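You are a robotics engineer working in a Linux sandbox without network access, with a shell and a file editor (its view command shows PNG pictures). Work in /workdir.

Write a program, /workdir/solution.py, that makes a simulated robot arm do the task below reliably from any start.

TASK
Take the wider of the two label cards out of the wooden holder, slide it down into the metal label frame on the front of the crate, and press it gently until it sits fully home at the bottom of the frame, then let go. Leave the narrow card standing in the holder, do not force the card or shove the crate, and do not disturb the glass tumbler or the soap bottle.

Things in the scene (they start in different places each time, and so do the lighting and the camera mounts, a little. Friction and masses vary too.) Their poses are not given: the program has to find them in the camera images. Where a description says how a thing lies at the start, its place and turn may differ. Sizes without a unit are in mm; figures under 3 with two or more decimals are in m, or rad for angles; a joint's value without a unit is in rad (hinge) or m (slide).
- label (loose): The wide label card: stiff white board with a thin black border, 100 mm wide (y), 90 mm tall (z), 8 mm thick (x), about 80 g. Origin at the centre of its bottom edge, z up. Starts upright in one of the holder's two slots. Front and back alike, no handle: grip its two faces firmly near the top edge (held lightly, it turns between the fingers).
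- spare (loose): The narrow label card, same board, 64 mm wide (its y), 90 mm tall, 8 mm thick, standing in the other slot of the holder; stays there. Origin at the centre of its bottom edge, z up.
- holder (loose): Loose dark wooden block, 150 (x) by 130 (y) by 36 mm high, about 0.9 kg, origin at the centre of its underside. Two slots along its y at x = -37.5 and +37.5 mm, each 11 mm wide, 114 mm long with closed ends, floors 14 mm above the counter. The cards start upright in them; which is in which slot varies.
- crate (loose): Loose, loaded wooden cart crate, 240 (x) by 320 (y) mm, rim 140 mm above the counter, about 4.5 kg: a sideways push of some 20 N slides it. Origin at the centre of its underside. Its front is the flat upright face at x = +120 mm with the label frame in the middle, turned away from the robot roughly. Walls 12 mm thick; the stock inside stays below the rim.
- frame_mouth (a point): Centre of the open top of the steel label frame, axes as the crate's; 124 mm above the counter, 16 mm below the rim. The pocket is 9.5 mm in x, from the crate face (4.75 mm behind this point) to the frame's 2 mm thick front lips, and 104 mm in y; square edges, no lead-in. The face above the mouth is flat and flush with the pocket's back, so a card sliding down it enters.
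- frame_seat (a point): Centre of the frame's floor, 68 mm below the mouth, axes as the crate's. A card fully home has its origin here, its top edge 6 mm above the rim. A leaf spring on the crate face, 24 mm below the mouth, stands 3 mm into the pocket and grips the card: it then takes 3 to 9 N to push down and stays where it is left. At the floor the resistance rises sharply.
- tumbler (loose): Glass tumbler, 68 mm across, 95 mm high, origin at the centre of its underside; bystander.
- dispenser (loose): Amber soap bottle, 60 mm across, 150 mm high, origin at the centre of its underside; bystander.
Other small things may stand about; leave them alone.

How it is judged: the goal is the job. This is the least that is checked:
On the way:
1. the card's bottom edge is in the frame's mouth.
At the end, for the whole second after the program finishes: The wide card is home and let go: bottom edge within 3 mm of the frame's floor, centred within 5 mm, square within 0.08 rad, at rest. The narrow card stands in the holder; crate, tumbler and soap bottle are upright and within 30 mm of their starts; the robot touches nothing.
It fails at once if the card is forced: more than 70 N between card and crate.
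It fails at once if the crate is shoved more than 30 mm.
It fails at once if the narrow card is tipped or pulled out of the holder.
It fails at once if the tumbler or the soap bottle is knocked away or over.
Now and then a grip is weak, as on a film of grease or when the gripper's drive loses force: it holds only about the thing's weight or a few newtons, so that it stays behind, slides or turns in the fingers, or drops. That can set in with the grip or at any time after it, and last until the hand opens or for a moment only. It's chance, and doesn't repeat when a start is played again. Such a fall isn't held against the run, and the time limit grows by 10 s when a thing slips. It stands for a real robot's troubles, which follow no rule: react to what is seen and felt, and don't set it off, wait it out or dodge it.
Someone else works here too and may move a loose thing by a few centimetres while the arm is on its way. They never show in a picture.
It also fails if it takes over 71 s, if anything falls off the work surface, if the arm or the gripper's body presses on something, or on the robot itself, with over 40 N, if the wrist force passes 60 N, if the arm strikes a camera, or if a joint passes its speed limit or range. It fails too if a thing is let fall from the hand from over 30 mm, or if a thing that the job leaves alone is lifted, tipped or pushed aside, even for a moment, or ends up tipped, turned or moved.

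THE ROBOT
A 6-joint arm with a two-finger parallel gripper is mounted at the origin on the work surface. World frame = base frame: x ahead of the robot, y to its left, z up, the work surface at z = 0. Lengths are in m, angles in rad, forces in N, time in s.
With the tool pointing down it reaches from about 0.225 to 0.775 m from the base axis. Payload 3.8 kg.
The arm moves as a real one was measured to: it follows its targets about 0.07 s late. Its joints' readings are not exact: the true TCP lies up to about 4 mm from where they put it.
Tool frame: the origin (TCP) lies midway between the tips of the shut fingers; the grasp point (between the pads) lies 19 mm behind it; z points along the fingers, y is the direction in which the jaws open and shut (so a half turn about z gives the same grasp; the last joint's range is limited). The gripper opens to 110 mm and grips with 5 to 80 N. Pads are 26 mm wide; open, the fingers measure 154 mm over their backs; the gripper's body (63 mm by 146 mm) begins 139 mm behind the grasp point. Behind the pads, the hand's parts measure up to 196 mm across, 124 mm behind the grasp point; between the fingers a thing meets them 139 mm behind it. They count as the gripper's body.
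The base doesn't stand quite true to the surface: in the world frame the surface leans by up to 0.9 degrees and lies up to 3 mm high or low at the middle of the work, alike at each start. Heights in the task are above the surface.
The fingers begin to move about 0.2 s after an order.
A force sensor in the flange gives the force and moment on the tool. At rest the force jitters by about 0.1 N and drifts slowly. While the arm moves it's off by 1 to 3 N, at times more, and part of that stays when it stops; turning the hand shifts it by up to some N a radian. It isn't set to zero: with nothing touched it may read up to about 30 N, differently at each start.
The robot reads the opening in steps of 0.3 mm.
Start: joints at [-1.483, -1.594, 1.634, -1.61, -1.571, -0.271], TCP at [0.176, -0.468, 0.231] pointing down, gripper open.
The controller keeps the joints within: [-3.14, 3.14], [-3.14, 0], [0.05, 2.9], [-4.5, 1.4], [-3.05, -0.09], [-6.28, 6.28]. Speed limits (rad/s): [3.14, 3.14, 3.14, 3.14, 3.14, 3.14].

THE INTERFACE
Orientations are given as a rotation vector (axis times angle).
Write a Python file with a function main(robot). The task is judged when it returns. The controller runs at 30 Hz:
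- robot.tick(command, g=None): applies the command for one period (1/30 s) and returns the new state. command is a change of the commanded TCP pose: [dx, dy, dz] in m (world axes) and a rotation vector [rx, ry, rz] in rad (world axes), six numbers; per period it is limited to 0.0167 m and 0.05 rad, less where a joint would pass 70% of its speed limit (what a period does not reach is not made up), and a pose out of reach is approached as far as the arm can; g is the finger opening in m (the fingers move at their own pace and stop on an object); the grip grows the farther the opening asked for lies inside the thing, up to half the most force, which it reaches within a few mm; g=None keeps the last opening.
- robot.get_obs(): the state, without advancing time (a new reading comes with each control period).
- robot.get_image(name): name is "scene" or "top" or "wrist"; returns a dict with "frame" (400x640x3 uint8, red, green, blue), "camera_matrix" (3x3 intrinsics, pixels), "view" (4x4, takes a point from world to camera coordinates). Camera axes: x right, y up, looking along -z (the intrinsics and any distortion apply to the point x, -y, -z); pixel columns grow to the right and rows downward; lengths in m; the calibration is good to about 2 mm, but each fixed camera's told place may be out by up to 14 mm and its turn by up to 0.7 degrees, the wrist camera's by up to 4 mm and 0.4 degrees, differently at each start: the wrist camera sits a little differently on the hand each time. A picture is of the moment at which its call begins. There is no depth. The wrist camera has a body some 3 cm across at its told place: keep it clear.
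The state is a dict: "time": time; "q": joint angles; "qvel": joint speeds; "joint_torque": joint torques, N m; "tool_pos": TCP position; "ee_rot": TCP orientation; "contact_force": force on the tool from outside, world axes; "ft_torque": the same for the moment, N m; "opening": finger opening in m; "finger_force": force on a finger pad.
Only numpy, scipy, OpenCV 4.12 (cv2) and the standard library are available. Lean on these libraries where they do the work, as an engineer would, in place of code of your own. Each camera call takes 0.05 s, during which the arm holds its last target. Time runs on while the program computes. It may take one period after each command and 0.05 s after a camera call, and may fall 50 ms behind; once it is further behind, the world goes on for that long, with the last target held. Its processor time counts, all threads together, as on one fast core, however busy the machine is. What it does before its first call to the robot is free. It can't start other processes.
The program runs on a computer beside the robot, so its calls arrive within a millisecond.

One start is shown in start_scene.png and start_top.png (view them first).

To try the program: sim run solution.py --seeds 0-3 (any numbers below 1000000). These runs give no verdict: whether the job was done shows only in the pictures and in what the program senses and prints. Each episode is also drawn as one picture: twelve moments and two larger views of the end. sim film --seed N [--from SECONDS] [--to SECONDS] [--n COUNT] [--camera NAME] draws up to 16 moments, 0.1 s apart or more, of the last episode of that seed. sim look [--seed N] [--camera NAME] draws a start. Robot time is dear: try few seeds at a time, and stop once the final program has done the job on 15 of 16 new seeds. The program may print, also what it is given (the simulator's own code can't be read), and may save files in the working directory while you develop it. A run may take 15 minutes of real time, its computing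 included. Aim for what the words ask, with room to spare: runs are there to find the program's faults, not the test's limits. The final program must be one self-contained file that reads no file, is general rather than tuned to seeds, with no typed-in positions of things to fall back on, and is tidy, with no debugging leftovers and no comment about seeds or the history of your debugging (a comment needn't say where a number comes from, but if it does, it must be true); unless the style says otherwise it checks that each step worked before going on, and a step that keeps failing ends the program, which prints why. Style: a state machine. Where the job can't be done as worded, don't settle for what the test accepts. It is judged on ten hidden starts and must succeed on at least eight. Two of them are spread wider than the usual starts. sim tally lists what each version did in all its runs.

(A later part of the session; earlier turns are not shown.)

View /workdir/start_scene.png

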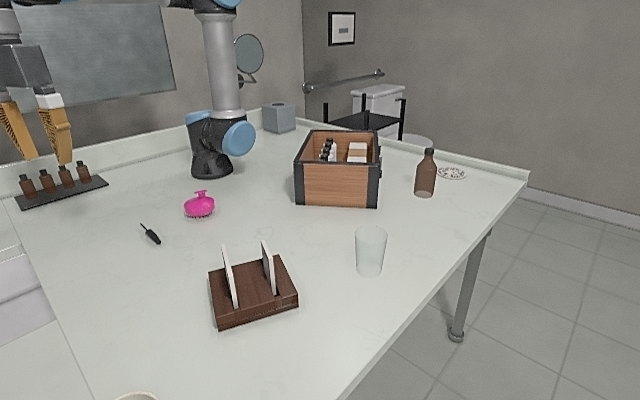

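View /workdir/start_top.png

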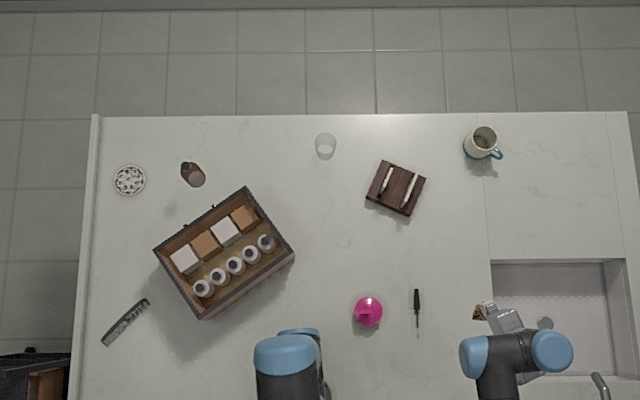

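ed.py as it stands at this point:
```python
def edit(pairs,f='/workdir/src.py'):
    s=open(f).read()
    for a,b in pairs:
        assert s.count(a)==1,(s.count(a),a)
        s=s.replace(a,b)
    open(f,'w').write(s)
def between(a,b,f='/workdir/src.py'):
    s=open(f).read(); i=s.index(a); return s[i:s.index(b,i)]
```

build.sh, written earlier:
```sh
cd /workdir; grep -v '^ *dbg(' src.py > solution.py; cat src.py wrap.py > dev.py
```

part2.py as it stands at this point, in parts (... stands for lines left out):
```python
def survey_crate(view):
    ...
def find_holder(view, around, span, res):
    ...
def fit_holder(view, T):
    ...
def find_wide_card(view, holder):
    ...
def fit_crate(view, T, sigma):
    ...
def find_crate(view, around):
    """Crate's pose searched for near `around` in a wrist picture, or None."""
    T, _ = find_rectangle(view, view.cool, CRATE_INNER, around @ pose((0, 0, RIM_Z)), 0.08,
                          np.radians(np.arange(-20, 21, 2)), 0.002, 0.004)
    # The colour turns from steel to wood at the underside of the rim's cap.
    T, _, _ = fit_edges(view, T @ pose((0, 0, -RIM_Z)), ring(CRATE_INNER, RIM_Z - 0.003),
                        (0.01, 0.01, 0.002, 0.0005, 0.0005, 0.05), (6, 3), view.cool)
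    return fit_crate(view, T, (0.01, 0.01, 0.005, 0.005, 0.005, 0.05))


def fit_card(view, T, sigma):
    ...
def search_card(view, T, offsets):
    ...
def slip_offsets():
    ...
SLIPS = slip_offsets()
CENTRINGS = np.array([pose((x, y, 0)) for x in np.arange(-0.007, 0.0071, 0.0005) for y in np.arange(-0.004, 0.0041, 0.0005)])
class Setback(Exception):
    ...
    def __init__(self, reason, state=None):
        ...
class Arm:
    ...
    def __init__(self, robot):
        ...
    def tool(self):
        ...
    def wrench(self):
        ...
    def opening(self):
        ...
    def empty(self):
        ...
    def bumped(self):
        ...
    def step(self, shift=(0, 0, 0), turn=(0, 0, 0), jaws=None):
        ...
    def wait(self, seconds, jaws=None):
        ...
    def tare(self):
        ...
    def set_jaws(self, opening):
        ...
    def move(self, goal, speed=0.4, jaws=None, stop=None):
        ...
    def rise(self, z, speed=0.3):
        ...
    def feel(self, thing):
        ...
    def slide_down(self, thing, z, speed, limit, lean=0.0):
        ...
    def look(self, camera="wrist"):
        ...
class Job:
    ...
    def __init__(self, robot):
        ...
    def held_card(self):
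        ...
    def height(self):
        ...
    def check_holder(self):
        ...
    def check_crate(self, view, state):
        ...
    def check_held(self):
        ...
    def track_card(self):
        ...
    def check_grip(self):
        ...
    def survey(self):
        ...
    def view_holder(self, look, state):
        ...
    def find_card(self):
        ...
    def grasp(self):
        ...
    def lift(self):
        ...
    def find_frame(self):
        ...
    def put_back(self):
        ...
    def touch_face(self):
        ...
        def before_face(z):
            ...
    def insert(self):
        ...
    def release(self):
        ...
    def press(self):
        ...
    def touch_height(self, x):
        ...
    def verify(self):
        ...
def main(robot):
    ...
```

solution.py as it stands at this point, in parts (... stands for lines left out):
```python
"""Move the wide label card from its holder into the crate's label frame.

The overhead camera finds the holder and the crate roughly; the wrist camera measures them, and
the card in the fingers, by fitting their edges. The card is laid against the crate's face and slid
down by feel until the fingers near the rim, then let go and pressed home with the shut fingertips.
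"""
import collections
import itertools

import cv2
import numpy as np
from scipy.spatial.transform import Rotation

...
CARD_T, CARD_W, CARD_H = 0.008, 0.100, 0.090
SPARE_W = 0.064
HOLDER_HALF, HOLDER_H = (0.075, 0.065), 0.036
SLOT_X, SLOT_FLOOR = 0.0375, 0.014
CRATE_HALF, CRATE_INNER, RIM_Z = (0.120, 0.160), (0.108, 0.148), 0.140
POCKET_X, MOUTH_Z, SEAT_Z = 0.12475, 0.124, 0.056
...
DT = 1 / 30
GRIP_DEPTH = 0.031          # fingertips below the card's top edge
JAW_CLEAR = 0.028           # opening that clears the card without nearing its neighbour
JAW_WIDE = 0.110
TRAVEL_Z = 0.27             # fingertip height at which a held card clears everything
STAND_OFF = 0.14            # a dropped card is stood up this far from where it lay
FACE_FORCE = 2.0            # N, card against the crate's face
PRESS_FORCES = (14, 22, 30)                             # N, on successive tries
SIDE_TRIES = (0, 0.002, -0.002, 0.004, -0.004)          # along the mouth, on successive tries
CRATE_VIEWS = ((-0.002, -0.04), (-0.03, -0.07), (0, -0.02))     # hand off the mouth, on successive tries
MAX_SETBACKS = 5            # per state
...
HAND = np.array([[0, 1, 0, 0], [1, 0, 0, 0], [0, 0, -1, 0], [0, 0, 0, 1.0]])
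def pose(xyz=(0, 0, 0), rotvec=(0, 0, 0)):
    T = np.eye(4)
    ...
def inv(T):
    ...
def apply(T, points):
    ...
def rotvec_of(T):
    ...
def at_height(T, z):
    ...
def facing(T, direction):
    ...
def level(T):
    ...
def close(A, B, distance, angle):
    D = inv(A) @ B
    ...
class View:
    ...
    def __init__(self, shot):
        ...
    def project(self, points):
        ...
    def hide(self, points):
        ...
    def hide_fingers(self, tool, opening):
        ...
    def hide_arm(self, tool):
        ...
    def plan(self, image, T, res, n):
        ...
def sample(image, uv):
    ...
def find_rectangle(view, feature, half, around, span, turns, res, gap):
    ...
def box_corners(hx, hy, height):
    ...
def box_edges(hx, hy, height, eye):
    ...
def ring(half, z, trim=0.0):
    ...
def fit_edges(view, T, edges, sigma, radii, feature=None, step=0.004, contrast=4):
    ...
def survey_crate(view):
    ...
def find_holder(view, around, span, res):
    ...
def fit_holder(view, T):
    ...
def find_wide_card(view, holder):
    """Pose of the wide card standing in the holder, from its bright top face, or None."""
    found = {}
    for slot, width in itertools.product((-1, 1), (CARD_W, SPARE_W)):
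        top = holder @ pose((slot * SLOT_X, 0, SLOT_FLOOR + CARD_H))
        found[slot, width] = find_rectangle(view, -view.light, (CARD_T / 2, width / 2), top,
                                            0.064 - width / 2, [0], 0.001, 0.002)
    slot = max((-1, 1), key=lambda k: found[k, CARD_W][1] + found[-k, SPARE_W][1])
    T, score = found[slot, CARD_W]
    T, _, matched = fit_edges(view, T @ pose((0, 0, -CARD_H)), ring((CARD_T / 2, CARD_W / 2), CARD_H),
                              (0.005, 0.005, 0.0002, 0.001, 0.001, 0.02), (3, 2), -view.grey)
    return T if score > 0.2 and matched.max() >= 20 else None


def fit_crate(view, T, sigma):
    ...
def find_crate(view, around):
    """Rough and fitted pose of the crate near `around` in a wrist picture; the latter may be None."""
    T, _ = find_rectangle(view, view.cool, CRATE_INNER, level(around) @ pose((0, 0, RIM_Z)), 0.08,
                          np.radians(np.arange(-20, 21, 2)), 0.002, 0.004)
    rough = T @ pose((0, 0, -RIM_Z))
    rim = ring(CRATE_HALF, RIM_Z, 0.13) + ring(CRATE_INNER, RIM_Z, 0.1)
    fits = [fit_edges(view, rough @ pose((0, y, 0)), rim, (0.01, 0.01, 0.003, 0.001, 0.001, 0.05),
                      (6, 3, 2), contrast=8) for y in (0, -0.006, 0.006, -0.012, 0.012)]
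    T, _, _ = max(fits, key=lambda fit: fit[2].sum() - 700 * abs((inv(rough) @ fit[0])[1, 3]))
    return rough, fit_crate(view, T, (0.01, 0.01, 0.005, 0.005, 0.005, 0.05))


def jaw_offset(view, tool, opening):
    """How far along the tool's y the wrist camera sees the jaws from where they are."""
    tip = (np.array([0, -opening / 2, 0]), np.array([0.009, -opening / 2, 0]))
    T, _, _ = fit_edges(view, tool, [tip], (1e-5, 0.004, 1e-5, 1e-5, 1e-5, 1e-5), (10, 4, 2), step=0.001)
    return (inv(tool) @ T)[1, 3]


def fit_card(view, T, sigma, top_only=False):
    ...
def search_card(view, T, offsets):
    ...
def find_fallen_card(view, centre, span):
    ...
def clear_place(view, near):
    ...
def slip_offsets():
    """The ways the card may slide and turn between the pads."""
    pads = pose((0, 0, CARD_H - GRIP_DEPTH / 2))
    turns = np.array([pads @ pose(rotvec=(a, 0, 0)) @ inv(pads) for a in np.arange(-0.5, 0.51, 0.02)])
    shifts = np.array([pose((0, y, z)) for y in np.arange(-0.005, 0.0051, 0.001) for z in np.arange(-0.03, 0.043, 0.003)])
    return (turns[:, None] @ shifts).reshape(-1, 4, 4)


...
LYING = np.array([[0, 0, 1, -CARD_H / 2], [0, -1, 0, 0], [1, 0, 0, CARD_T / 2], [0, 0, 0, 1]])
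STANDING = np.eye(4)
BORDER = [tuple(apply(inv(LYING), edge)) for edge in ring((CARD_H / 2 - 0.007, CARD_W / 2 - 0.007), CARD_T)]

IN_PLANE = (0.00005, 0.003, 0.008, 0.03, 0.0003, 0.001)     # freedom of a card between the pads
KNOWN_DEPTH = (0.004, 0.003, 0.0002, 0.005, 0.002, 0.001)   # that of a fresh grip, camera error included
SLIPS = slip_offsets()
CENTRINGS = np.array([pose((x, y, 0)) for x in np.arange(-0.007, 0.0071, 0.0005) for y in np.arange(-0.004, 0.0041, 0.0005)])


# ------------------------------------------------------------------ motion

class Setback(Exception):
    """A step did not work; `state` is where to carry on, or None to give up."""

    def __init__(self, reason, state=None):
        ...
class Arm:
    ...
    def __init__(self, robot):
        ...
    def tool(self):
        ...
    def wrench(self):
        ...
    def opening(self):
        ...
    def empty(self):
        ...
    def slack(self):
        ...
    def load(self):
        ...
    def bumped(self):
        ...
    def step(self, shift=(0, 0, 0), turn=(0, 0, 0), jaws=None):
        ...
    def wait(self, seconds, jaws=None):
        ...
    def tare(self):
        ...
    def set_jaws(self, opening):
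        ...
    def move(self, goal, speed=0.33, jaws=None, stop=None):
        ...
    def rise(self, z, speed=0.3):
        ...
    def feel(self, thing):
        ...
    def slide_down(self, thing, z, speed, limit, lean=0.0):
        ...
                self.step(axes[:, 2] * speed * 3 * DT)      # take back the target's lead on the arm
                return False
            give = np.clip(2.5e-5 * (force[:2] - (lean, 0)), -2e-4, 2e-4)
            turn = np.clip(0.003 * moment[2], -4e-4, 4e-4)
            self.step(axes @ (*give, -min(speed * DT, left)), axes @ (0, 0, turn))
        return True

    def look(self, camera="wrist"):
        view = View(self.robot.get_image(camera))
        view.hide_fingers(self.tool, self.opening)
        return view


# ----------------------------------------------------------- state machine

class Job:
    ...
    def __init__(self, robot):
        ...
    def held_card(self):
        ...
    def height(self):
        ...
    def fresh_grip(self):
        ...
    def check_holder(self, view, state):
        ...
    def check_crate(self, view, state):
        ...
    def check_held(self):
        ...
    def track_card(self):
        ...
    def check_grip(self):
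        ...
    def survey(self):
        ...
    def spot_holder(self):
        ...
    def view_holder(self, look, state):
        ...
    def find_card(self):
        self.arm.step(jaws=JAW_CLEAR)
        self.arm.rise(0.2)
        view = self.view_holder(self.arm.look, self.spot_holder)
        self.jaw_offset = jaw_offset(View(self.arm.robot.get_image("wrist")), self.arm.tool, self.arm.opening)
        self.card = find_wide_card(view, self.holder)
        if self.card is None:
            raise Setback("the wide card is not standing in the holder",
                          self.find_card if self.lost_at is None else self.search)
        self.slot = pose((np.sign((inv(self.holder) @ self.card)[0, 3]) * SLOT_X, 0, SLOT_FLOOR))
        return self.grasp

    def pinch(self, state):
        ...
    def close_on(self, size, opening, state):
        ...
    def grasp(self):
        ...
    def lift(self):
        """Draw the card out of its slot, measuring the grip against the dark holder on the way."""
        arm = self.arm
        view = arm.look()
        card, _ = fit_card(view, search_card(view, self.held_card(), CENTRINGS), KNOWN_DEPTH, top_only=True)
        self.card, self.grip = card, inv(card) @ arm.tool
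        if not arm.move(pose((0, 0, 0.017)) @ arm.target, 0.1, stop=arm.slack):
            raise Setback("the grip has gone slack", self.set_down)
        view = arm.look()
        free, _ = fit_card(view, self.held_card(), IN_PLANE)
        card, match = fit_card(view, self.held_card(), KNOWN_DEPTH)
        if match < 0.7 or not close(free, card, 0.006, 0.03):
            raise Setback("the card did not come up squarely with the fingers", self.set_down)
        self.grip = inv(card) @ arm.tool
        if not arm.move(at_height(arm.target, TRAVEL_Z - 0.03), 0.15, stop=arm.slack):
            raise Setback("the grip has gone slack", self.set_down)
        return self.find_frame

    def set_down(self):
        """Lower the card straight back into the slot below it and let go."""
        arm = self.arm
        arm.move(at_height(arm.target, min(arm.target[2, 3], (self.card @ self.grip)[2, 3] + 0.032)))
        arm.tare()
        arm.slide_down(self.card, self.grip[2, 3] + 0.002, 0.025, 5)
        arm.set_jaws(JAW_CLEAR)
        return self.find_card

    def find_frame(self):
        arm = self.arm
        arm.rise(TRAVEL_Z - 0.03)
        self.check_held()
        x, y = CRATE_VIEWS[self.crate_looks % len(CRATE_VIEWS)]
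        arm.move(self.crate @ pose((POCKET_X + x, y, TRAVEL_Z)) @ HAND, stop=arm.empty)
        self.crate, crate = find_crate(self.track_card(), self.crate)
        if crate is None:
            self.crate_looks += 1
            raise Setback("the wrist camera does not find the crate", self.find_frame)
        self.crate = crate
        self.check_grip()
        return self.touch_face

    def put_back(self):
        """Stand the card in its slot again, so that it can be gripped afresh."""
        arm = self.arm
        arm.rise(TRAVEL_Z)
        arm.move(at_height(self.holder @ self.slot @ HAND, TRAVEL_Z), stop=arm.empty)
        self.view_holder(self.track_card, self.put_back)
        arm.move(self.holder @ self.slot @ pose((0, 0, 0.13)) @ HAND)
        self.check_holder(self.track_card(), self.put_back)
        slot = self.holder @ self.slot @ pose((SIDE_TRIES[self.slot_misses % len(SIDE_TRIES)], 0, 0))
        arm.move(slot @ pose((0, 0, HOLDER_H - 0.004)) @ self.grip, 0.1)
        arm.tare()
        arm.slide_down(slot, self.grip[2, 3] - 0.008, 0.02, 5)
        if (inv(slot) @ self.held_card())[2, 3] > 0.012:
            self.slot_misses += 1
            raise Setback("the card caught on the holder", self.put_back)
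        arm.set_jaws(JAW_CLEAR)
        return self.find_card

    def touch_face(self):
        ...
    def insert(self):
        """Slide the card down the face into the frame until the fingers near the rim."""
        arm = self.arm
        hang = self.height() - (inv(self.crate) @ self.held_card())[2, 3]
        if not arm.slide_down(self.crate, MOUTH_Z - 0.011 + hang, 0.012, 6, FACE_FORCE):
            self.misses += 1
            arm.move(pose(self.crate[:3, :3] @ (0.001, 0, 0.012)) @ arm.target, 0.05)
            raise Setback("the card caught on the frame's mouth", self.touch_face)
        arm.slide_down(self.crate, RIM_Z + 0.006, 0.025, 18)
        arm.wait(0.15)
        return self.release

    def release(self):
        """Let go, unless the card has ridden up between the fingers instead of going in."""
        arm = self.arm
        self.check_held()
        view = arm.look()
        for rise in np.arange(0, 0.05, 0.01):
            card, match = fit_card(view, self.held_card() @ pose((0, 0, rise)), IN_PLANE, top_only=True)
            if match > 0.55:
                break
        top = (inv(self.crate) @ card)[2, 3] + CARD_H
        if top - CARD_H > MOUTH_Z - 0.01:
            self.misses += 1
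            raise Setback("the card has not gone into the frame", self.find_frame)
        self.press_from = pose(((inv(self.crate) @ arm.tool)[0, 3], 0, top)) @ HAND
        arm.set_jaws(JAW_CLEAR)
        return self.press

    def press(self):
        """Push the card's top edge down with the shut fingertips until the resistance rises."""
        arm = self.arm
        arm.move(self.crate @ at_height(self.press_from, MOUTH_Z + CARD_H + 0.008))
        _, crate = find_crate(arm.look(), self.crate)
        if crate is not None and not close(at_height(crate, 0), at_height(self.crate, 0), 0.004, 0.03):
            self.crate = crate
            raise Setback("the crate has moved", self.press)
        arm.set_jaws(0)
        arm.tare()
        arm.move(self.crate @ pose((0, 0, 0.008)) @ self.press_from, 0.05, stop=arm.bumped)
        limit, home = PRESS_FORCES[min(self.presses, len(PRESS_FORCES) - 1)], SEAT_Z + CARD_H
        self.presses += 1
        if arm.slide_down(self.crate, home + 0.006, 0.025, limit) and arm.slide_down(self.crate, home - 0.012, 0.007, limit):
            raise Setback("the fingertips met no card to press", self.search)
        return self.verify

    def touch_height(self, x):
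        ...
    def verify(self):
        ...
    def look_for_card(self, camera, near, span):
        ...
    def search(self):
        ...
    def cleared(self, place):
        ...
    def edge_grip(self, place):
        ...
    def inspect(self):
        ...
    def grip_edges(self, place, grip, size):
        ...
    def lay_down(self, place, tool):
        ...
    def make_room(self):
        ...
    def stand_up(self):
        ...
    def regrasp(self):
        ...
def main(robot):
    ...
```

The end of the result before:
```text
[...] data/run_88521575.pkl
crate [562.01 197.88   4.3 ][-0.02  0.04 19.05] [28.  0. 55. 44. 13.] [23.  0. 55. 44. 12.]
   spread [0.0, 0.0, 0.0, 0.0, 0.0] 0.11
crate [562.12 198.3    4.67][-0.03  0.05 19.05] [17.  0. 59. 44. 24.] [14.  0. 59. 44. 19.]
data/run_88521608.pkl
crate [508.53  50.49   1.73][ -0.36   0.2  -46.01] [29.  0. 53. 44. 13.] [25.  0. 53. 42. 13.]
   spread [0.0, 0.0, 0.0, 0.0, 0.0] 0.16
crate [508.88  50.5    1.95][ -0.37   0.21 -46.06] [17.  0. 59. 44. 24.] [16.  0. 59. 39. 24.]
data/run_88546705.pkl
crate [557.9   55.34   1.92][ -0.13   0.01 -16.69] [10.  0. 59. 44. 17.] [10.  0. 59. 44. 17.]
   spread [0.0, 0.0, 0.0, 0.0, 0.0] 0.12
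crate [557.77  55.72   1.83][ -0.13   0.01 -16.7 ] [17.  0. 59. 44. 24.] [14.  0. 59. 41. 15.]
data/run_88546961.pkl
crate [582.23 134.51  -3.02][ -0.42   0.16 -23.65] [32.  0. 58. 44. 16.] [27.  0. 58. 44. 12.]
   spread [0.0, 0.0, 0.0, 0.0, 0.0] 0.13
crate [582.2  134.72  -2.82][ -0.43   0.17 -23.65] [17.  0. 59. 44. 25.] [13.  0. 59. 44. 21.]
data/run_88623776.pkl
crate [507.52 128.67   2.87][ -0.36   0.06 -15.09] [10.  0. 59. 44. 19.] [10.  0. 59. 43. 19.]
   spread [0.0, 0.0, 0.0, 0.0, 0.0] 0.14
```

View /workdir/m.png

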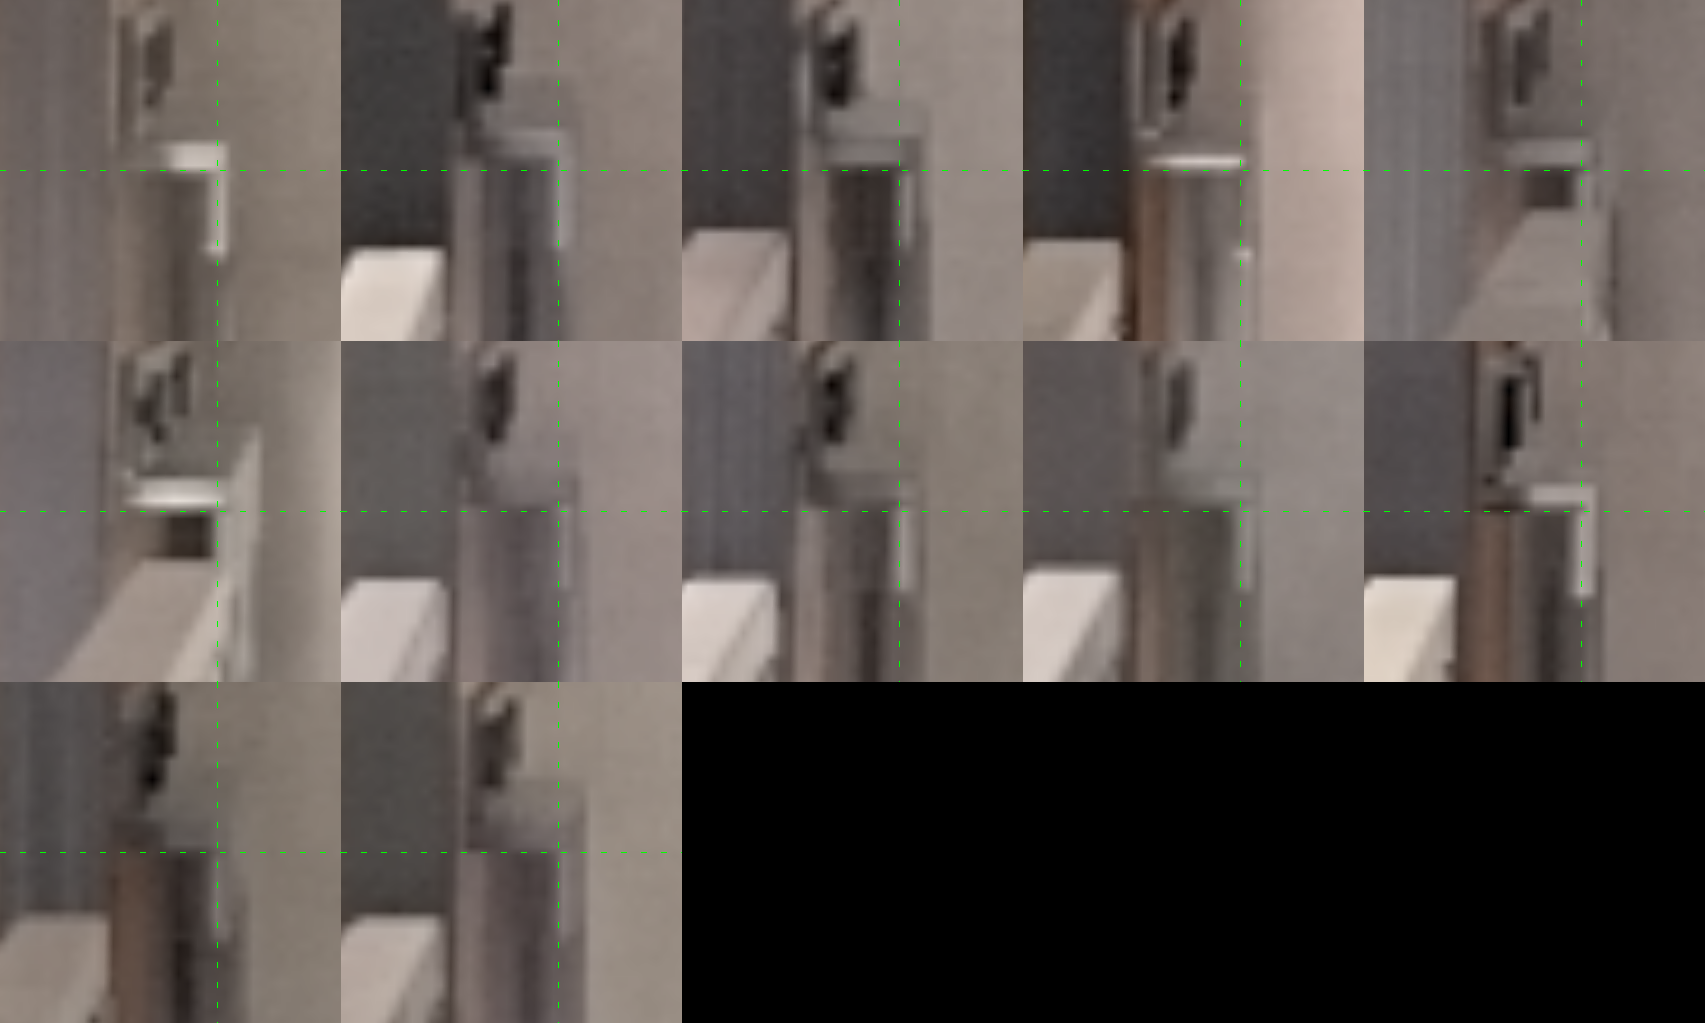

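```bash
cd /workdir; python3 - <<'E'
from ed import *
edit([
('"""Rough and fitted pose of the crate near `around` in a wrist picture; the latter may be None."""','"""Pose of the crate near `around` in a wrist picture, or None."""'),
("    return rough, fit_crate(","    return fit_crate("),
("self.crate, crate = find_crate","crate = find_crate"),
("_, crate = find_crate","crate = find_crate"),
("RIM_Z + 0.006, 0.025, 18","RIM_Z + 0.008, 0.025, 18"),
(between("        view = arm.look()\n        for rise in","        top = (inv(self.crate) @ card)"),'''        view, card = arm.look(), self.held_card()
        for rise in np.arange(0, 0.05, 0.01):
            seen, match = fit_card(view, card @ pose((0, 0, rise)), IN_PLANE, top_only=True)
            dbg('release', inv(self.held_card()) @ seen, match)
            if match > (0.8 if rise else 0.3):
                card = seen
                break
'''),
(between("        arm.move(at_height(arm.target, min(","        arm.set_jaws(JAW_CLEAR)"),'''        over_slot = min(arm.target[2, 3], (self.card @ self.grip)[2, 3] + 0.032)
        if arm.move(at_height(arm.target, over_slot), stop=arm.empty):
            arm.tare()
            arm.slide_down(self.card, self.grip[2, 3] + 0.002, 0.025, 5)
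'''),
("    return T if score > 0.2 and matched.max() >= 20 else None",'''    # A card that leans in its slot is gripped nearer the slot than its top face lies.
    off_slot = (inv(holder) @ T)[0, 3] - slot * SLOT_X
    lean = off_slot - np.clip(off_slot, -0.0015, 0.0015)
    return T @ pose((-0.6 * lean, 0, 0)) if score > 0.35 and matched.max() >= 20 else None'''),
('''    def look(self, camera="wrist"):
        view = View(self.robot.get_image(camera))
        view.hide_fingers(self.tool, self.opening)
''','''    def look(self, camera="wrist", hide_fingers=True):
        view = View(self.robot.get_image(camera))
        if hide_fingers:
            view.hide_fingers(self.tool, self.opening)
'''),
('View(self.arm.robot.get_image("wrist"))','self.arm.look(hide_fingers=False)'),
("    return (inv(tool) @ T)[1, 3]","    return np.clip((inv(tool) @ T)[1, 3], -0.005, 0.005)"),
("    shifts = np.array([pose((0, y, z)) for y in np.arange(-0.005, 0.0051, 0.001) for","    shifts = np.array([pose((0, y, z)) for y in np.arange(-0.005, 0.0051, 0.001)\n                       for"),
("np.arange(-0.007, 0.0071, 0.0005) for","np.arange(-0.007, 0.0071, 0.0005)\n                      for"),
("with the shut fingertips.\n\"\"\"","with the shut fingertips.\nA card that slips is measured or gripped afresh; one that drops on the counter is stood up and retaken.\n\"\"\""),
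])
E
sh build.sh; wc -l solution.py; awk 'length>120' solution.py; sed -n '/^class Setback/,$p' solution.py
```

```bash
cd /workdir; sim run dev.py --seeds 100-103 > r1.txt; grep -E "^seed.*(ran|stop)|peaks|LOG|: the |done|giving|slipped|caught|Trace|Error" r1.txt
```

```text
972 solution.py
        if arm.slide_down(self.crate, home + 0.006, 0.025, limit) and arm.slide_down(self.crate, home - 0.012, 0.007, limit):
class Setback(Exception):
    """A step did not work; `state` is where to carry on, or None to give up."""

    def __init__(self, reason, state=None):
        super().__init__(reason)
        self.state = state


class Arm:
    """Cartesian moves on top of the incremental interface, with tared force readings."""

    def __init__(self, robot):
        self.robot = robot
        self.obs = robot.get_obs()
        self.target = self.tool
        self.bias = self.wrench

    @property
    def tool(self):
        return pose(self.obs["tool_pos"], self.obs["ee_rot"])

    @property
    def wrench(self):
        return np.array([self.obs["contact_force"], self.obs["ft_torque"]])

    @property
    def opening(self):
        return self.obs["opening"]

    def empty(self):
        return self.opening < 0.3 * CARD_T

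    def slack(self):
        return self.empty() or self.obs["finger_force"] < 20

    def load(self):
        return np.linalg.norm((self.wrench - self.bias)[0])

    def bumped(self):
        return self.load() > 8

    def step(self, shift=(0, 0, 0), turn=(0, 0, 0), jaws=None):
        self.obs = self.robot.tick(np.r_[shift, turn].astype(float), jaws)
        position = self.target[:3, 3] + shift
        self.target = pose(rotvec=turn) @ self.target
        self.target[:3, 3] = position

    def wait(self, seconds, jaws=None):
        for _ in range(round(seconds / DT)):
            self.step(jaws=jaws)

    def tare(self):
        readings = []
        for _ in range(4):
            self.step()
            readings.append(self.wrench)
        self.bias = np.mean(readings, 0)

    def set_jaws(self, opening):
        """Order an opening and wait until the fingers have stopped."""
        self.wait(0.3, opening)
        for _ in range(20):
            before = self.opening
            self.wait(0.1)
            if abs(self.opening - before) < 0.0002:
                break

    def move(self, goal, speed=0.33, jaws=None, stop=None):
        """Move straight to `goal` and settle. Returns False if `stop()` cut the move short."""
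        for _ in range(3):
            shift, turn = goal[:3, 3] - self.target[:3, 3], rotvec_of(goal @ inv(self.target))
            if abs(turn[2]) > 0.8 and abs(self.obs["q"][5] - turn[2]) > 5:
                turn *= 1 - 2 * np.pi / np.linalg.norm(turn)        # the long way round spares the last joint
            distance, angle = np.linalg.norm(shift), np.linalg.norm(turn)
            ramp = max(min(speed / 1.2, np.sqrt(distance / 1.2)), min(0.3, np.sqrt(angle / 4)), 0.07)
            cruise = max(distance / speed, angle / 1.25, ramp)
            shares = np.convolve(*(np.ones(int(np.ceil(t / DT))) for t in (ramp, cruise)))
            crash = max(20, self.load() + 8)
            for share in shares / shares.sum():
                self.step(shift * share, turn * share, jaws)
                crashed, stopped = self.load() > crash, stop and stop()
                if crashed or (stopped and self.bumped()):
                    for _ in range(2):      # take back the target's lead on the arm
                        self.step(-2 * shift * share, -turn * share)
                if stopped:
                    return False
                if crashed:
                    raise Setback("the hand ran into something")
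            self.wait(0.2)
            if stop and stop():
                return False
            if close(goal, self.tool, 0.002, 0.008):
                return True
            self.wait(0.2)
            self.target, speed = self.tool, speed / 2       # the controller dropped part of the move
        raise Setback("the arm cannot reach its goal")

    def rise(self, z, speed=0.3):
        if self.target[2, 3] < z:
            self.move(at_height(self.target, z), speed)

    def feel(self, thing):
        """Force and moment on the tool in the axes of `thing`."""
        return (self.wrench - self.bias) @ thing[:3, :3]

    def slide_down(self, thing, z, speed, limit, lean=0.0):
        """Lower the fingertips to height z of `thing`, yielding sideways and in turn.

        Keeps a force of `lean` along the thing's x. Returns False if the resistance passes `limit`.
        """
        axes = thing[:3, :3]
        while (left := (inv(thing) @ self.target)[2, 3] - z) > 1e-5:
            force, moment = self.feel(thing)
            if force[2] > limit:
                self.step(axes[:, 2] * speed * 3 * DT)      # take back the target's lead on the arm
                return False
            give = np.clip(2.5e-5 * (force[:2] - (lean, 0)), -2e-4, 2e-4)
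            turn = np.clip(0.003 * moment[2], -4e-4, 4e-4)
            self.step(axes @ (*give, -min(speed * DT, left)), axes @ (0, 0, turn))
        return True

    def look(self, camera="wrist", hide_fingers=True):
        view = View(self.robot.get_image(camera))
        if hide_fingers:
            view.hide_fingers(self.tool, self.opening)
        return view


# ----------------------------------------------------------- state machine

class Job:
    """Each state is a method that returns the next state or raises a Setback."""

    def __init__(self, robot):
        self.arm = Arm(robot)
        self.crate = self.holder = self.card = None     # poses in the world
        self.overview = None        # the overhead picture, with what is accounted for masked out
        self.slot = None            # the wide card's slot, in the holder's axes
        self.grip = None            # the tool in the held card's axes
        self.press_from = None      # the tool on the released card's top edge, in the crate's axes
        self.jaw_offset = 0.0       # the wrist camera's error across the jaws
        self.lost_at = None         # where the hand last had the card
        self.fallen = None          # place and attitude of a dropped card
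        self.decoys = []            # places that were mistaken for it
        self.clearing = None        # where a dropped card is stood up
        self.crate_looks = self.misses = self.slot_misses = self.presses = 0

    # --- checks shared by the states

    def held_card(self):
        return self.arm.tool @ inv(self.grip)

    def height(self):
        """Height of the fingertips in the crate's axes."""
        return (inv(self.crate) @ self.arm.tool)[2, 3]

    def fresh_grip(self):
        return pose((-self.jaw_offset, 0, CARD_H - GRIP_DEPTH)) @ HAND

    def check_holder(self, view, state):
        """See that the holder is still there, and refine its position. Returns the correction."""
        seen = fit_holder(view, self.holder)
        if seen is None or not close(at_height(seen, 0), at_height(self.holder, 0), 0.005, 0.04):
            raise Setback("the holder has moved", state)
        across = self.holder[:3, 0]
        correction = pose(across * (across @ (seen - self.holder)[:3, 3]))
        self.holder = correction @ self.holder
        return correction

    def check_crate(self, view, state):
        seen = fit_crate(view, self.crate, (0.01, 0.01, 0.0005, 0.001, 0.001, 0.02))
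        if seen is None or not close(seen, self.crate, 0.003, 0.015):
            raise Setback("the crate has moved", state)
        return seen

    def check_held(self):
        self.lost_at = self.arm.tool[:3, 3]
        if self.arm.empty():
            x, y, _ = (inv(self.crate) @ self.held_card())[:3, 3]
            if np.hypot(x - POCKET_X, y) < 0.006:
                self.press_from = pose((POCKET_X - self.jaw_offset, 0, MOUTH_Z + CARD_H)) @ HAND
                raise Setback("the card has slipped out of the fingers over the mouth", self.press)
            raise Setback("the card has slipped out of the fingers", self.search)

    def track_card(self):
        """Measure the card in the fingers anew. Returns the picture, with the card masked out."""
        self.check_held()
        view, before = self.arm.look(), self.held_card()
        card, match = fit_card(view, before, IN_PLANE)
        if match < 0.7 or not close(card, before, 0.004, 0.015) or abs((inv(before) @ card)[1, 3]) > 0.0009:
            slipped, slipped_match = fit_card(view, search_card(view, before, SLIPS), IN_PLANE)
            if max(match, slipped_match) > 0.65:
                self.grip = inv(slipped if slipped_match > match + 0.05 else card) @ self.arm.tool
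        view.hide(apply(self.held_card(), box_corners(CARD_T / 2 + 0.001, CARD_W / 2 + 0.001, CARD_H)))
        return view

    def check_grip(self):
        """Make sure the card still sits in the fingers in a way that lets it go in."""
        depth = CARD_H - self.grip[2, 3]
        if not 0.008 < depth < 0.045 or abs(self.grip[1, 2]) > 0.1:
            raise Setback("the card has shifted in the fingers", self.put_back)

    # --- states

    def survey(self):
        self.overview = self.arm.look("top")
        self.overview.hide_arm(self.arm.tool)
        self.crate = survey_crate(self.overview)
        if self.crate is None:
            raise Setback("no crate in the overhead picture", self.survey)
        self.overview.hide(apply(self.crate, box_corners(*CRATE_HALF, RIM_Z)))
        return self.spot_holder

    def spot_holder(self):
        """Take the likeliest place for the holder that has not been tried yet."""
        self.holder = find_holder(self.overview, pose((0.45, 0, 0)), 0.6, 0.005)
        if self.holder is None:
            raise Setback("no holder in the overhead picture")
        self.overview.hide(apply(self.holder, box_corners(*HOLDER_HALF, HOLDER_H)))
        return self.find_card

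    def view_holder(self, look, state):
        """Centre the wrist camera over the holder and measure it. Returns the picture."""
        for _ in range(3):
            guess = facing(level(self.holder), self.crate[:3, 0])
            self.arm.move(guess @ pose((-0.02, 0.06, 0.23)) @ HAND)
            view = look()
            rough = find_holder(view, guess, 0.09, 0.0025)
            fitted = None if rough is None else fit_holder(view, facing(rough, guess[:3, 0]))
            if fitted is not None and close(fitted, guess, 0.035, 0.25):
                self.holder = fitted
                return view
            if rough is not None:
                self.holder = rough
        raise Setback("the wrist camera does not find the holder", state)

    def find_card(self):
        self.arm.step(jaws=JAW_CLEAR)
        self.arm.rise(0.2)
        view = self.view_holder(self.arm.look, self.spot_holder)
        self.jaw_offset = jaw_offset(self.arm.look(hide_fingers=False), self.arm.tool, self.arm.opening)
        self.card = find_wide_card(view, self.holder)
        if self.card is None:
            raise Setback("the wide card is not standing in the holder",
                          self.find_card if self.lost_at is None else self.search)
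        self.slot = pose((np.sign((inv(self.holder) @ self.card)[0, 3]) * SLOT_X, 0, SLOT_FLOOR))
        return self.grasp

    def pinch(self, state):
        """Lower the open fingers from just above the standing card to their gripping depth."""
        self.grip = self.fresh_grip()
        self.arm.tare()
        if not self.arm.move(self.card @ self.grip, 0.04, stop=self.arm.bumped):
            self.arm.rise(0.15)
            raise Setback("the fingers met something on the way to the card", state)

    def close_on(self, size, opening, state):
        self.lost_at = self.arm.tool[:3, 3]
        self.arm.set_jaws(size - CARD_T)
        if self.arm.slack() or abs(self.arm.opening - size) > 0.005:
            self.arm.set_jaws(opening)
            raise Setback("the fingers did not close firmly on the card", state)

    def grasp(self):
        self.arm.move(self.card @ pose((0, 0, GRIP_DEPTH + 0.015)) @ self.fresh_grip())
        self.card = self.check_holder(self.arm.look(), self.find_card) @ self.card
        self.pinch(self.find_card)
        self.check_holder(self.arm.look(), self.find_card)
        self.close_on(CARD_T, JAW_CLEAR, self.find_card)
        return self.lift

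    def lift(self):
        """Draw the card out of its slot, measuring the grip against the dark holder on the way."""
        arm = self.arm
        view = arm.look()
        card, _ = fit_card(view, search_card(view, self.held_card(), CENTRINGS), KNOWN_DEPTH, top_only=True)
        self.card, self.grip = card, inv(card) @ arm.tool
        if not arm.move(pose((0, 0, 0.017)) @ arm.target, 0.1, stop=arm.slack):
            raise Setback("the grip has gone slack", self.set_down)
        view = arm.look()
        free, _ = fit_card(view, self.held_card(), IN_PLANE)
        card, match = fit_card(view, self.held_card(), KNOWN_DEPTH)
        if match < 0.7 or not close(free, card, 0.006, 0.03):
            raise Setback("the card did not come up squarely with the fingers", self.set_down)
        self.grip = inv(card) @ arm.tool
        if not arm.move(at_height(arm.target, TRAVEL_Z - 0.03), 0.15, stop=arm.slack):
            raise Setback("the grip has gone slack", self.set_down)
        return self.find_frame

    def set_down(self):
        """Lower the card straight back into the slot below it and let go."""
        arm = self.arm
        over_slot = min(arm.target[2, 3], (self.card @ self.grip)[2, 3] + 0.032)
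        if arm.move(at_height(arm.target, over_slot), stop=arm.empty):
            arm.tare()
            arm.slide_down(self.card, self.grip[2, 3] + 0.002, 0.025, 5)
        arm.set_jaws(JAW_CLEAR)
        return self.find_card

    def find_frame(self):
        arm = self.arm
        arm.rise(TRAVEL_Z - 0.03)
        self.check_held()
        x, y = CRATE_VIEWS[self.crate_looks % len(CRATE_VIEWS)]
        arm.move(self.crate @ pose((POCKET_X + x, y, TRAVEL_Z)) @ HAND, stop=arm.empty)
        crate = find_crate(self.track_card(), self.crate)
        if crate is None:
            self.crate_looks += 1
            raise Setback("the wrist camera does not find the crate", self.find_frame)
        self.crate = crate
        self.check_grip()
        return self.touch_face

    def put_back(self):
        """Stand the card in its slot again, so that it can be gripped afresh."""
        arm = self.arm
        arm.rise(TRAVEL_Z)
        arm.move(at_height(self.holder @ self.slot @ HAND, TRAVEL_Z), stop=arm.empty)
        self.view_holder(self.track_card, self.put_back)
        arm.move(self.holder @ self.slot @ pose((0, 0, 0.13)) @ HAND)
        self.check_holder(self.track_card(), self.put_back)
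        slot = self.holder @ self.slot @ pose((SIDE_TRIES[self.slot_misses % len(SIDE_TRIES)], 0, 0))
        arm.move(slot @ pose((0, 0, HOLDER_H - 0.004)) @ self.grip, 0.1)
        arm.tare()
        arm.slide_down(slot, self.grip[2, 3] - 0.008, 0.02, 5)
        if (inv(slot) @ self.held_card())[2, 3] > 0.012:
            self.slot_misses += 1
            raise Setback("the card caught on the holder", self.put_back)
        arm.set_jaws(JAW_CLEAR)
        return self.find_card

    def touch_face(self):
        """Lay the card's bottom edge against the strip of face between rim and mouth."""
        arm = self.arm
        side = SIDE_TRIES[self.misses % len(SIDE_TRIES)]
        # Over the rim the card shows up against the crate's wood.
        arm.move(self.crate @ pose((POCKET_X - 0.008, 0, RIM_Z + 0.03)) @ self.grip)
        self.crate = self.check_crate(self.track_card(), self.find_frame)
        self.check_grip()
        arm.move(self.crate @ pose((POCKET_X + 0.004, side, RIM_Z + 0.012)) @ self.grip)
        arm.tare()
        before_face = self.crate @ pose((POCKET_X + 0.003, side, MOUTH_Z + 0.008))
        if not arm.move(before_face @ self.grip, 0.03, stop=arm.bumped):
            raise Setback("the card met something above the mouth", self.find_frame)
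        arm.tare()
        for _ in range(55):
            arm.step(self.crate[:3, 0] * -0.0002)
            if arm.feel(self.crate)[0, 0] > 0.8 * FACE_FORCE:
                return self.insert
        raise Setback("the card did not meet the crate's face", self.find_frame)

    def insert(self):
        """Slide the card down the face into the frame until the fingers near the rim."""
        arm = self.arm
        hang = self.height() - (inv(self.crate) @ self.held_card())[2, 3]
        if not arm.slide_down(self.crate, MOUTH_Z - 0.011 + hang, 0.012, 6, FACE_FORCE):
            self.misses += 1
            arm.move(pose(self.crate[:3, :3] @ (0.001, 0, 0.012)) @ arm.target, 0.05)
            raise Setback("the card caught on the frame's mouth", self.touch_face)
        arm.slide_down(self.crate, RIM_Z + 0.008, 0.025, 18)
        arm.wait(0.15)
        return self.release

    def release(self):
        """Let go, unless the card has ridden up between the fingers instead of going in."""
        arm = self.arm
        self.check_held()
        view, card = arm.look(), self.held_card()
        for rise in np.arange(0, 0.05, 0.01):
            seen, match = fit_card(view, card @ pose((0, 0, rise)), IN_PLANE, top_only=True)
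            if match > (0.8 if rise else 0.3):
                card = seen
                break
        top = (inv(self.crate) @ card)[2, 3] + CARD_H
        if top - CARD_H > MOUTH_Z - 0.01:
            self.misses += 1
            raise Setback("the card has not gone into the frame", self.find_frame)
        self.press_from = pose(((inv(self.crate) @ arm.tool)[0, 3], 0, top)) @ HAND
        arm.set_jaws(JAW_CLEAR)
        return self.press

    def press(self):
        """Push the card's top edge down with the shut fingertips until the resistance rises."""
        arm = self.arm
        arm.move(self.crate @ at_height(self.press_from, MOUTH_Z + CARD_H + 0.008))
        crate = find_crate(arm.look(), self.crate)
        if crate is not None and not close(at_height(crate, 0), at_height(self.crate, 0), 0.004, 0.03):
            self.crate = crate
            raise Setback("the crate has moved", self.press)
        arm.set_jaws(0)
        arm.tare()
        arm.move(self.crate @ pose((0, 0, 0.008)) @ self.press_from, 0.05, stop=arm.bumped)
        limit, home = PRESS_FORCES[min(self.presses, len(PRESS_FORCES) - 1)], SEAT_Z + CARD_H
        self.presses += 1
        if arm.slide_down(self.crate, home + 0.006, 0.025, limit) and arm.slide_down(self.crate, home - 0.012, 0.007, limit):
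            raise Setback("the fingertips met no card to press", self.search)
        return self.verify

    def touch_height(self, x):
        """Height at which the fingertips touch down lightly at the crate's x, or None."""
        arm, start = self.arm, self.height()
        above = at_height(self.press_from, start + 0.003)
        arm.move(self.crate @ above)
        above[0, 3] = x
        arm.move(self.crate @ above)
        arm.tare()
        return None if arm.slide_down(self.crate, start - 0.011, 0.009, 2.5) else self.height()

    def verify(self):
        """Feel how far the card's top edge stands above the rim, then withdraw and look."""
        top = self.touch_height(self.press_from[0, 3])
        rim = self.touch_height(self.press_from[0, 3] - 0.014)
        self.arm.move(pose((0, 0, 0.09)) @ self.arm.target)
        if top is None or rim is None or top - rim > SEAT_Z + CARD_H - RIM_Z + 0.0015:
            raise Setback("the card is not fully home", self.press)
        view = self.arm.look()
        seat = self.crate @ pose((POCKET_X, 0, SEAT_Z))
        card, seen, matched = fit_edges(view, seat, ring((CARD_T / 2, CARD_W / 2), CARD_H),
                                        (0.002, 0.003, 0.0005, 0.001, 0.001, 0.01), (3, 2))
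        if top - rim < 0.003 or matched.sum() < 0.5 * seen.sum():
            raise Setback("the card is not in the frame", self.search)
        print(f"done: the card is home, its top edge {1000 * (top - rim):.1f} mm above the rim")
        return None

    # --- states that fetch a dropped card from the counter

    def look_for_card(self, camera, near, span):
        view = self.arm.look(camera)
        view.hide(apply(self.crate, box_corners(*CRATE_HALF, RIM_Z)))
        view.hide(apply(self.holder, box_corners(*HOLDER_HALF, HOLDER_H)))
        view.hide(apply(self.holder, box_corners(SLOT_X + CARD_T, CARD_W / 2, SLOT_FLOOR + CARD_H)))
        for decoy in self.decoys:
            view.hide(apply(decoy, box_corners(0.03, 0.03, CARD_T)))
        found = find_fallen_card(view, np.r_[near[:2], self.holder[2, 3]], span)
        return found

    def search(self):
        """Find the dropped card roughly, from the side and from above with the hand turned both ways."""
        arm = self.arm
        arm.rise(TRAVEL_Z)
        over = level(arm.target @ HAND)
        arm.move(over @ HAND, jaws=JAW_CLEAR)
        finds = [self.look_for_card("wrist", self.lost_at, 0.27)]
        if finds[0][0] < 0.45:
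            arm.move(over @ pose(rotvec=(0, 0, np.copysign(2, arm.obs["q"][5] - 1))) @ HAND)
            score, *found = self.look_for_card("scene", self.lost_at, 0.27)
            finds += [(0.7 * score, *found), self.look_for_card("wrist", self.lost_at, 0.27)]
        score, *self.fallen = max(finds, key=lambda find: find[0])
        if score < 0.25:
            raise Setback("the card is not to be seen on the counter", self.find_card)
        return self.inspect

    def cleared(self, place):
        return self.clearing is not None and close(facing(place, self.clearing[:3, 0]), self.clearing, 0.03, 0.3)

    def edge_grip(self, place):
        """(room, hand's turn, size across) of the grip on a lying card that best clears holder and crate."""
        options = []
        for turn, size in ((0 if place[:3, 0] @ self.arm.tool[:3, 1] > 0 else np.pi, CARD_H), (-np.pi / 2, CARD_W)):
            fingers = apply(place @ pose(rotvec=(0, 0, turn)), [(0.07, 0, 0), (-0.07, 0, 0)])
            gaps = [np.max(np.abs(apply(inv(thing), fingers)[:, :2]) - half, 1).min() - margin
                    for thing, half, margin in ((self.holder, HOLDER_HALF, 0), (self.crate, CRATE_HALF, 0.03))]
            options.append((min(*gaps, 0.03), turn, size))
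        return max(options, key=lambda option: option[::2])

    def inspect(self):
        """Measure the dropped card from close above and decide how to take it."""
        self.arm.rise(0.19)
        for _ in range(3):
            guess, attitude = self.fallen
            if attitude is LYING:
                # A card lands on its bottom edge and topples onward, so its top edge is likely the far one.
                guess = facing(guess, self.clearing[:3, 0] if self.cleared(guess) else guess[:3, 3] - self.lost_at)
                stance = pose(rotvec=(0, 0, self.edge_grip(guess)[1]))
            else:
                guess = facing(guess, self.crate[:3, 0])
                stance = pose((np.copysign(0.17, (0.5 - np.hypot(*guess[:2, 3])) * guess[:3, 0] @ guess[:3, 3]), 0, 0))
            self.arm.move(guess @ stance @ pose((-0.02, 0.05, 0.19)) @ HAND)
            score, place, seen = self.look_for_card("wrist", guess[:3, 3], 0.1)
            if score < 0.25:
                break
            place = facing(place, guess[:3, 0])
            self.fallen = place, seen
            if score > 0.4 and seen is attitude and close(place, guess, 0.03, 0.3):
                return self.regrasp if seen is STANDING else self.stand_up if self.cleared(place) else self.make_room
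        self.decoys.append(self.fallen[0])
        raise Setback("what was found on the counter is not the card", self.search)

    def grip_edges(self, place, grip, size):
        """Grip the lying card across `size`, the fingertips just clear of the counter."""
        arm = self.arm
        arm.move(place @ pose((0, 0, 0.17)) @ grip, jaws=min(size + 0.016, JAW_WIDE))
        arm.tare()
        arm.move(place @ pose((0, 0, 0.014)) @ grip, 0.15)
        arm.tare()
        arm.slide_down(place, grip[2, 3] - 0.009, 0.015, 3)
        arm.move(pose((0, 0, 0.001)) @ arm.tool)
        self.close_on(size, JAW_WIDE, self.inspect)
        return inv(place) @ arm.target

    def lay_down(self, place, tool):
        """Lower the card, held by its edges, until it rests on the counter, and let go."""
        arm = self.arm
        arm.tare()
        arm.move(pose((0, 0, 0.007)) @ tool, 0.15)
        if arm.slack():
            self.lost_at = arm.tool[:3, 3]
            raise Setback("the card has slipped out of the fingers", self.search)
        arm.tare()
        arm.slide_down(place, (inv(place) @ tool)[2, 3] - 0.008, 0.01, 1.8)
        arm.set_jaws(JAW_WIDE)
        arm.move(arm.target @ pose((0, 0, -0.05)), 0.15)

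    def make_room(self):
        """Carry the lying card to where the hand has room to lean over."""
        place, _ = self.fallen
        self.clearing = clear_place(self.overview, place)
        if close(place, self.clearing, 0.02, 0.2):
            return self.stand_up
        room, turn, size = self.edge_grip(place)
        if room < 0:
            raise Setback("the dropped card lies too close to the holder or the crate")
        grip = self.grip_edges(place, pose(rotvec=(0, 0, turn)) @ HAND @ pose((0, -self.jaw_offset, 0)), size)
        self.arm.rise(0.19)
        self.arm.move(at_height(self.clearing @ grip, 0.19))
        self.lay_down(self.clearing, self.clearing @ grip)
        self.fallen = self.clearing, LYING
        return self.inspect

    def stand_up(self):
        """Grip the card's side edges with the hand leaning 45 degrees, and swing it upright."""
        place, _ = self.fallen
        leaning = LYING @ pose((0.005, -self.jaw_offset, 0.058), (0, -0.75 * np.pi, 0))
        grip = inv(LYING) @ self.grip_edges(place, leaning, CARD_W)
        upright = place @ pose((STAND_OFF, 0, 0), (0, 0, np.pi))
        self.arm.rise(0.1)
        self.arm.move(at_height(upright @ grip, 0.1))
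        self.lay_down(place, upright @ grip)
        self.fallen = upright, STANDING
        return self.inspect

    def regrasp(self):
        self.card, _ = self.fallen
        self.arm.move(at_height(self.card @ self.fresh_grip(), 0.19), jaws=JAW_CLEAR)
        self.arm.move(self.card @ pose((0, 0, GRIP_DEPTH + 0.015)) @ self.fresh_grip())
        self.pinch(self.inspect)
        self.close_on(CARD_T, JAW_CLEAR, self.inspect)
        return self.find_frame


def main(robot):
    job = Job(robot)
    state, setbacks = job.survey, collections.Counter()
    while state is not None:
        try:
            state = state()
        except Setback as setback:
            setbacks[state] += 1
            if setback.state is None or setbacks[state] > MAX_SETBACKS:
                print(f"giving up in {state.__name__}: {setback}")
                return
            print(f"{state.__name__}: {setback}; on to {setback.state.__name__}")
            state = setback.state
```

```text
seed 100: ran (31.36 s, 0.26 s of it while the program computed)
  peaks (forces smoothed over 0.04 s; joint_speed as a share of its limit): {'wrist_N': 13.39, 'joint_speed': 0.57}
    LOG data/run_18268218.pkl
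    grasp: the fingers did not close firmly on the card; on to find_card
    done: the card is home, its top edge 5.8 mm above the rim
seed 101: ran (26.71 s, 0.24 s of it while the program computed)
  peaks (forces smoothed over 0.04 s; joint_speed as a share of its limit): {'wrist_N': 15.14, 'joint_speed': 0.23}
    LOG data/run_18268012.pkl
    done: the card is home, its top edge 5.8 mm above the rim
seed 102: ran (27.93 s, 0.32 s of it while the program computed)
  peaks (forces smoothed over 0.04 s; joint_speed as a share of its limit): {'wrist_N': 14.5, 'joint_speed': 0.57}
    LOG data/run_18267932.pkl
    done: the card is home, its top edge 6.0 mm above the rim
seed 103: ran (25.86 s, 0.23 s of it while the program computed)
  peaks (forces smoothed over 0.04 s; joint_speed as a share of its limit): {'wrist_N': 14.96, 'joint_speed': 0.59}
    LOG data/run_18268278.pkl
    done: the card is home, its top edge 6.0 mm above the rim
```

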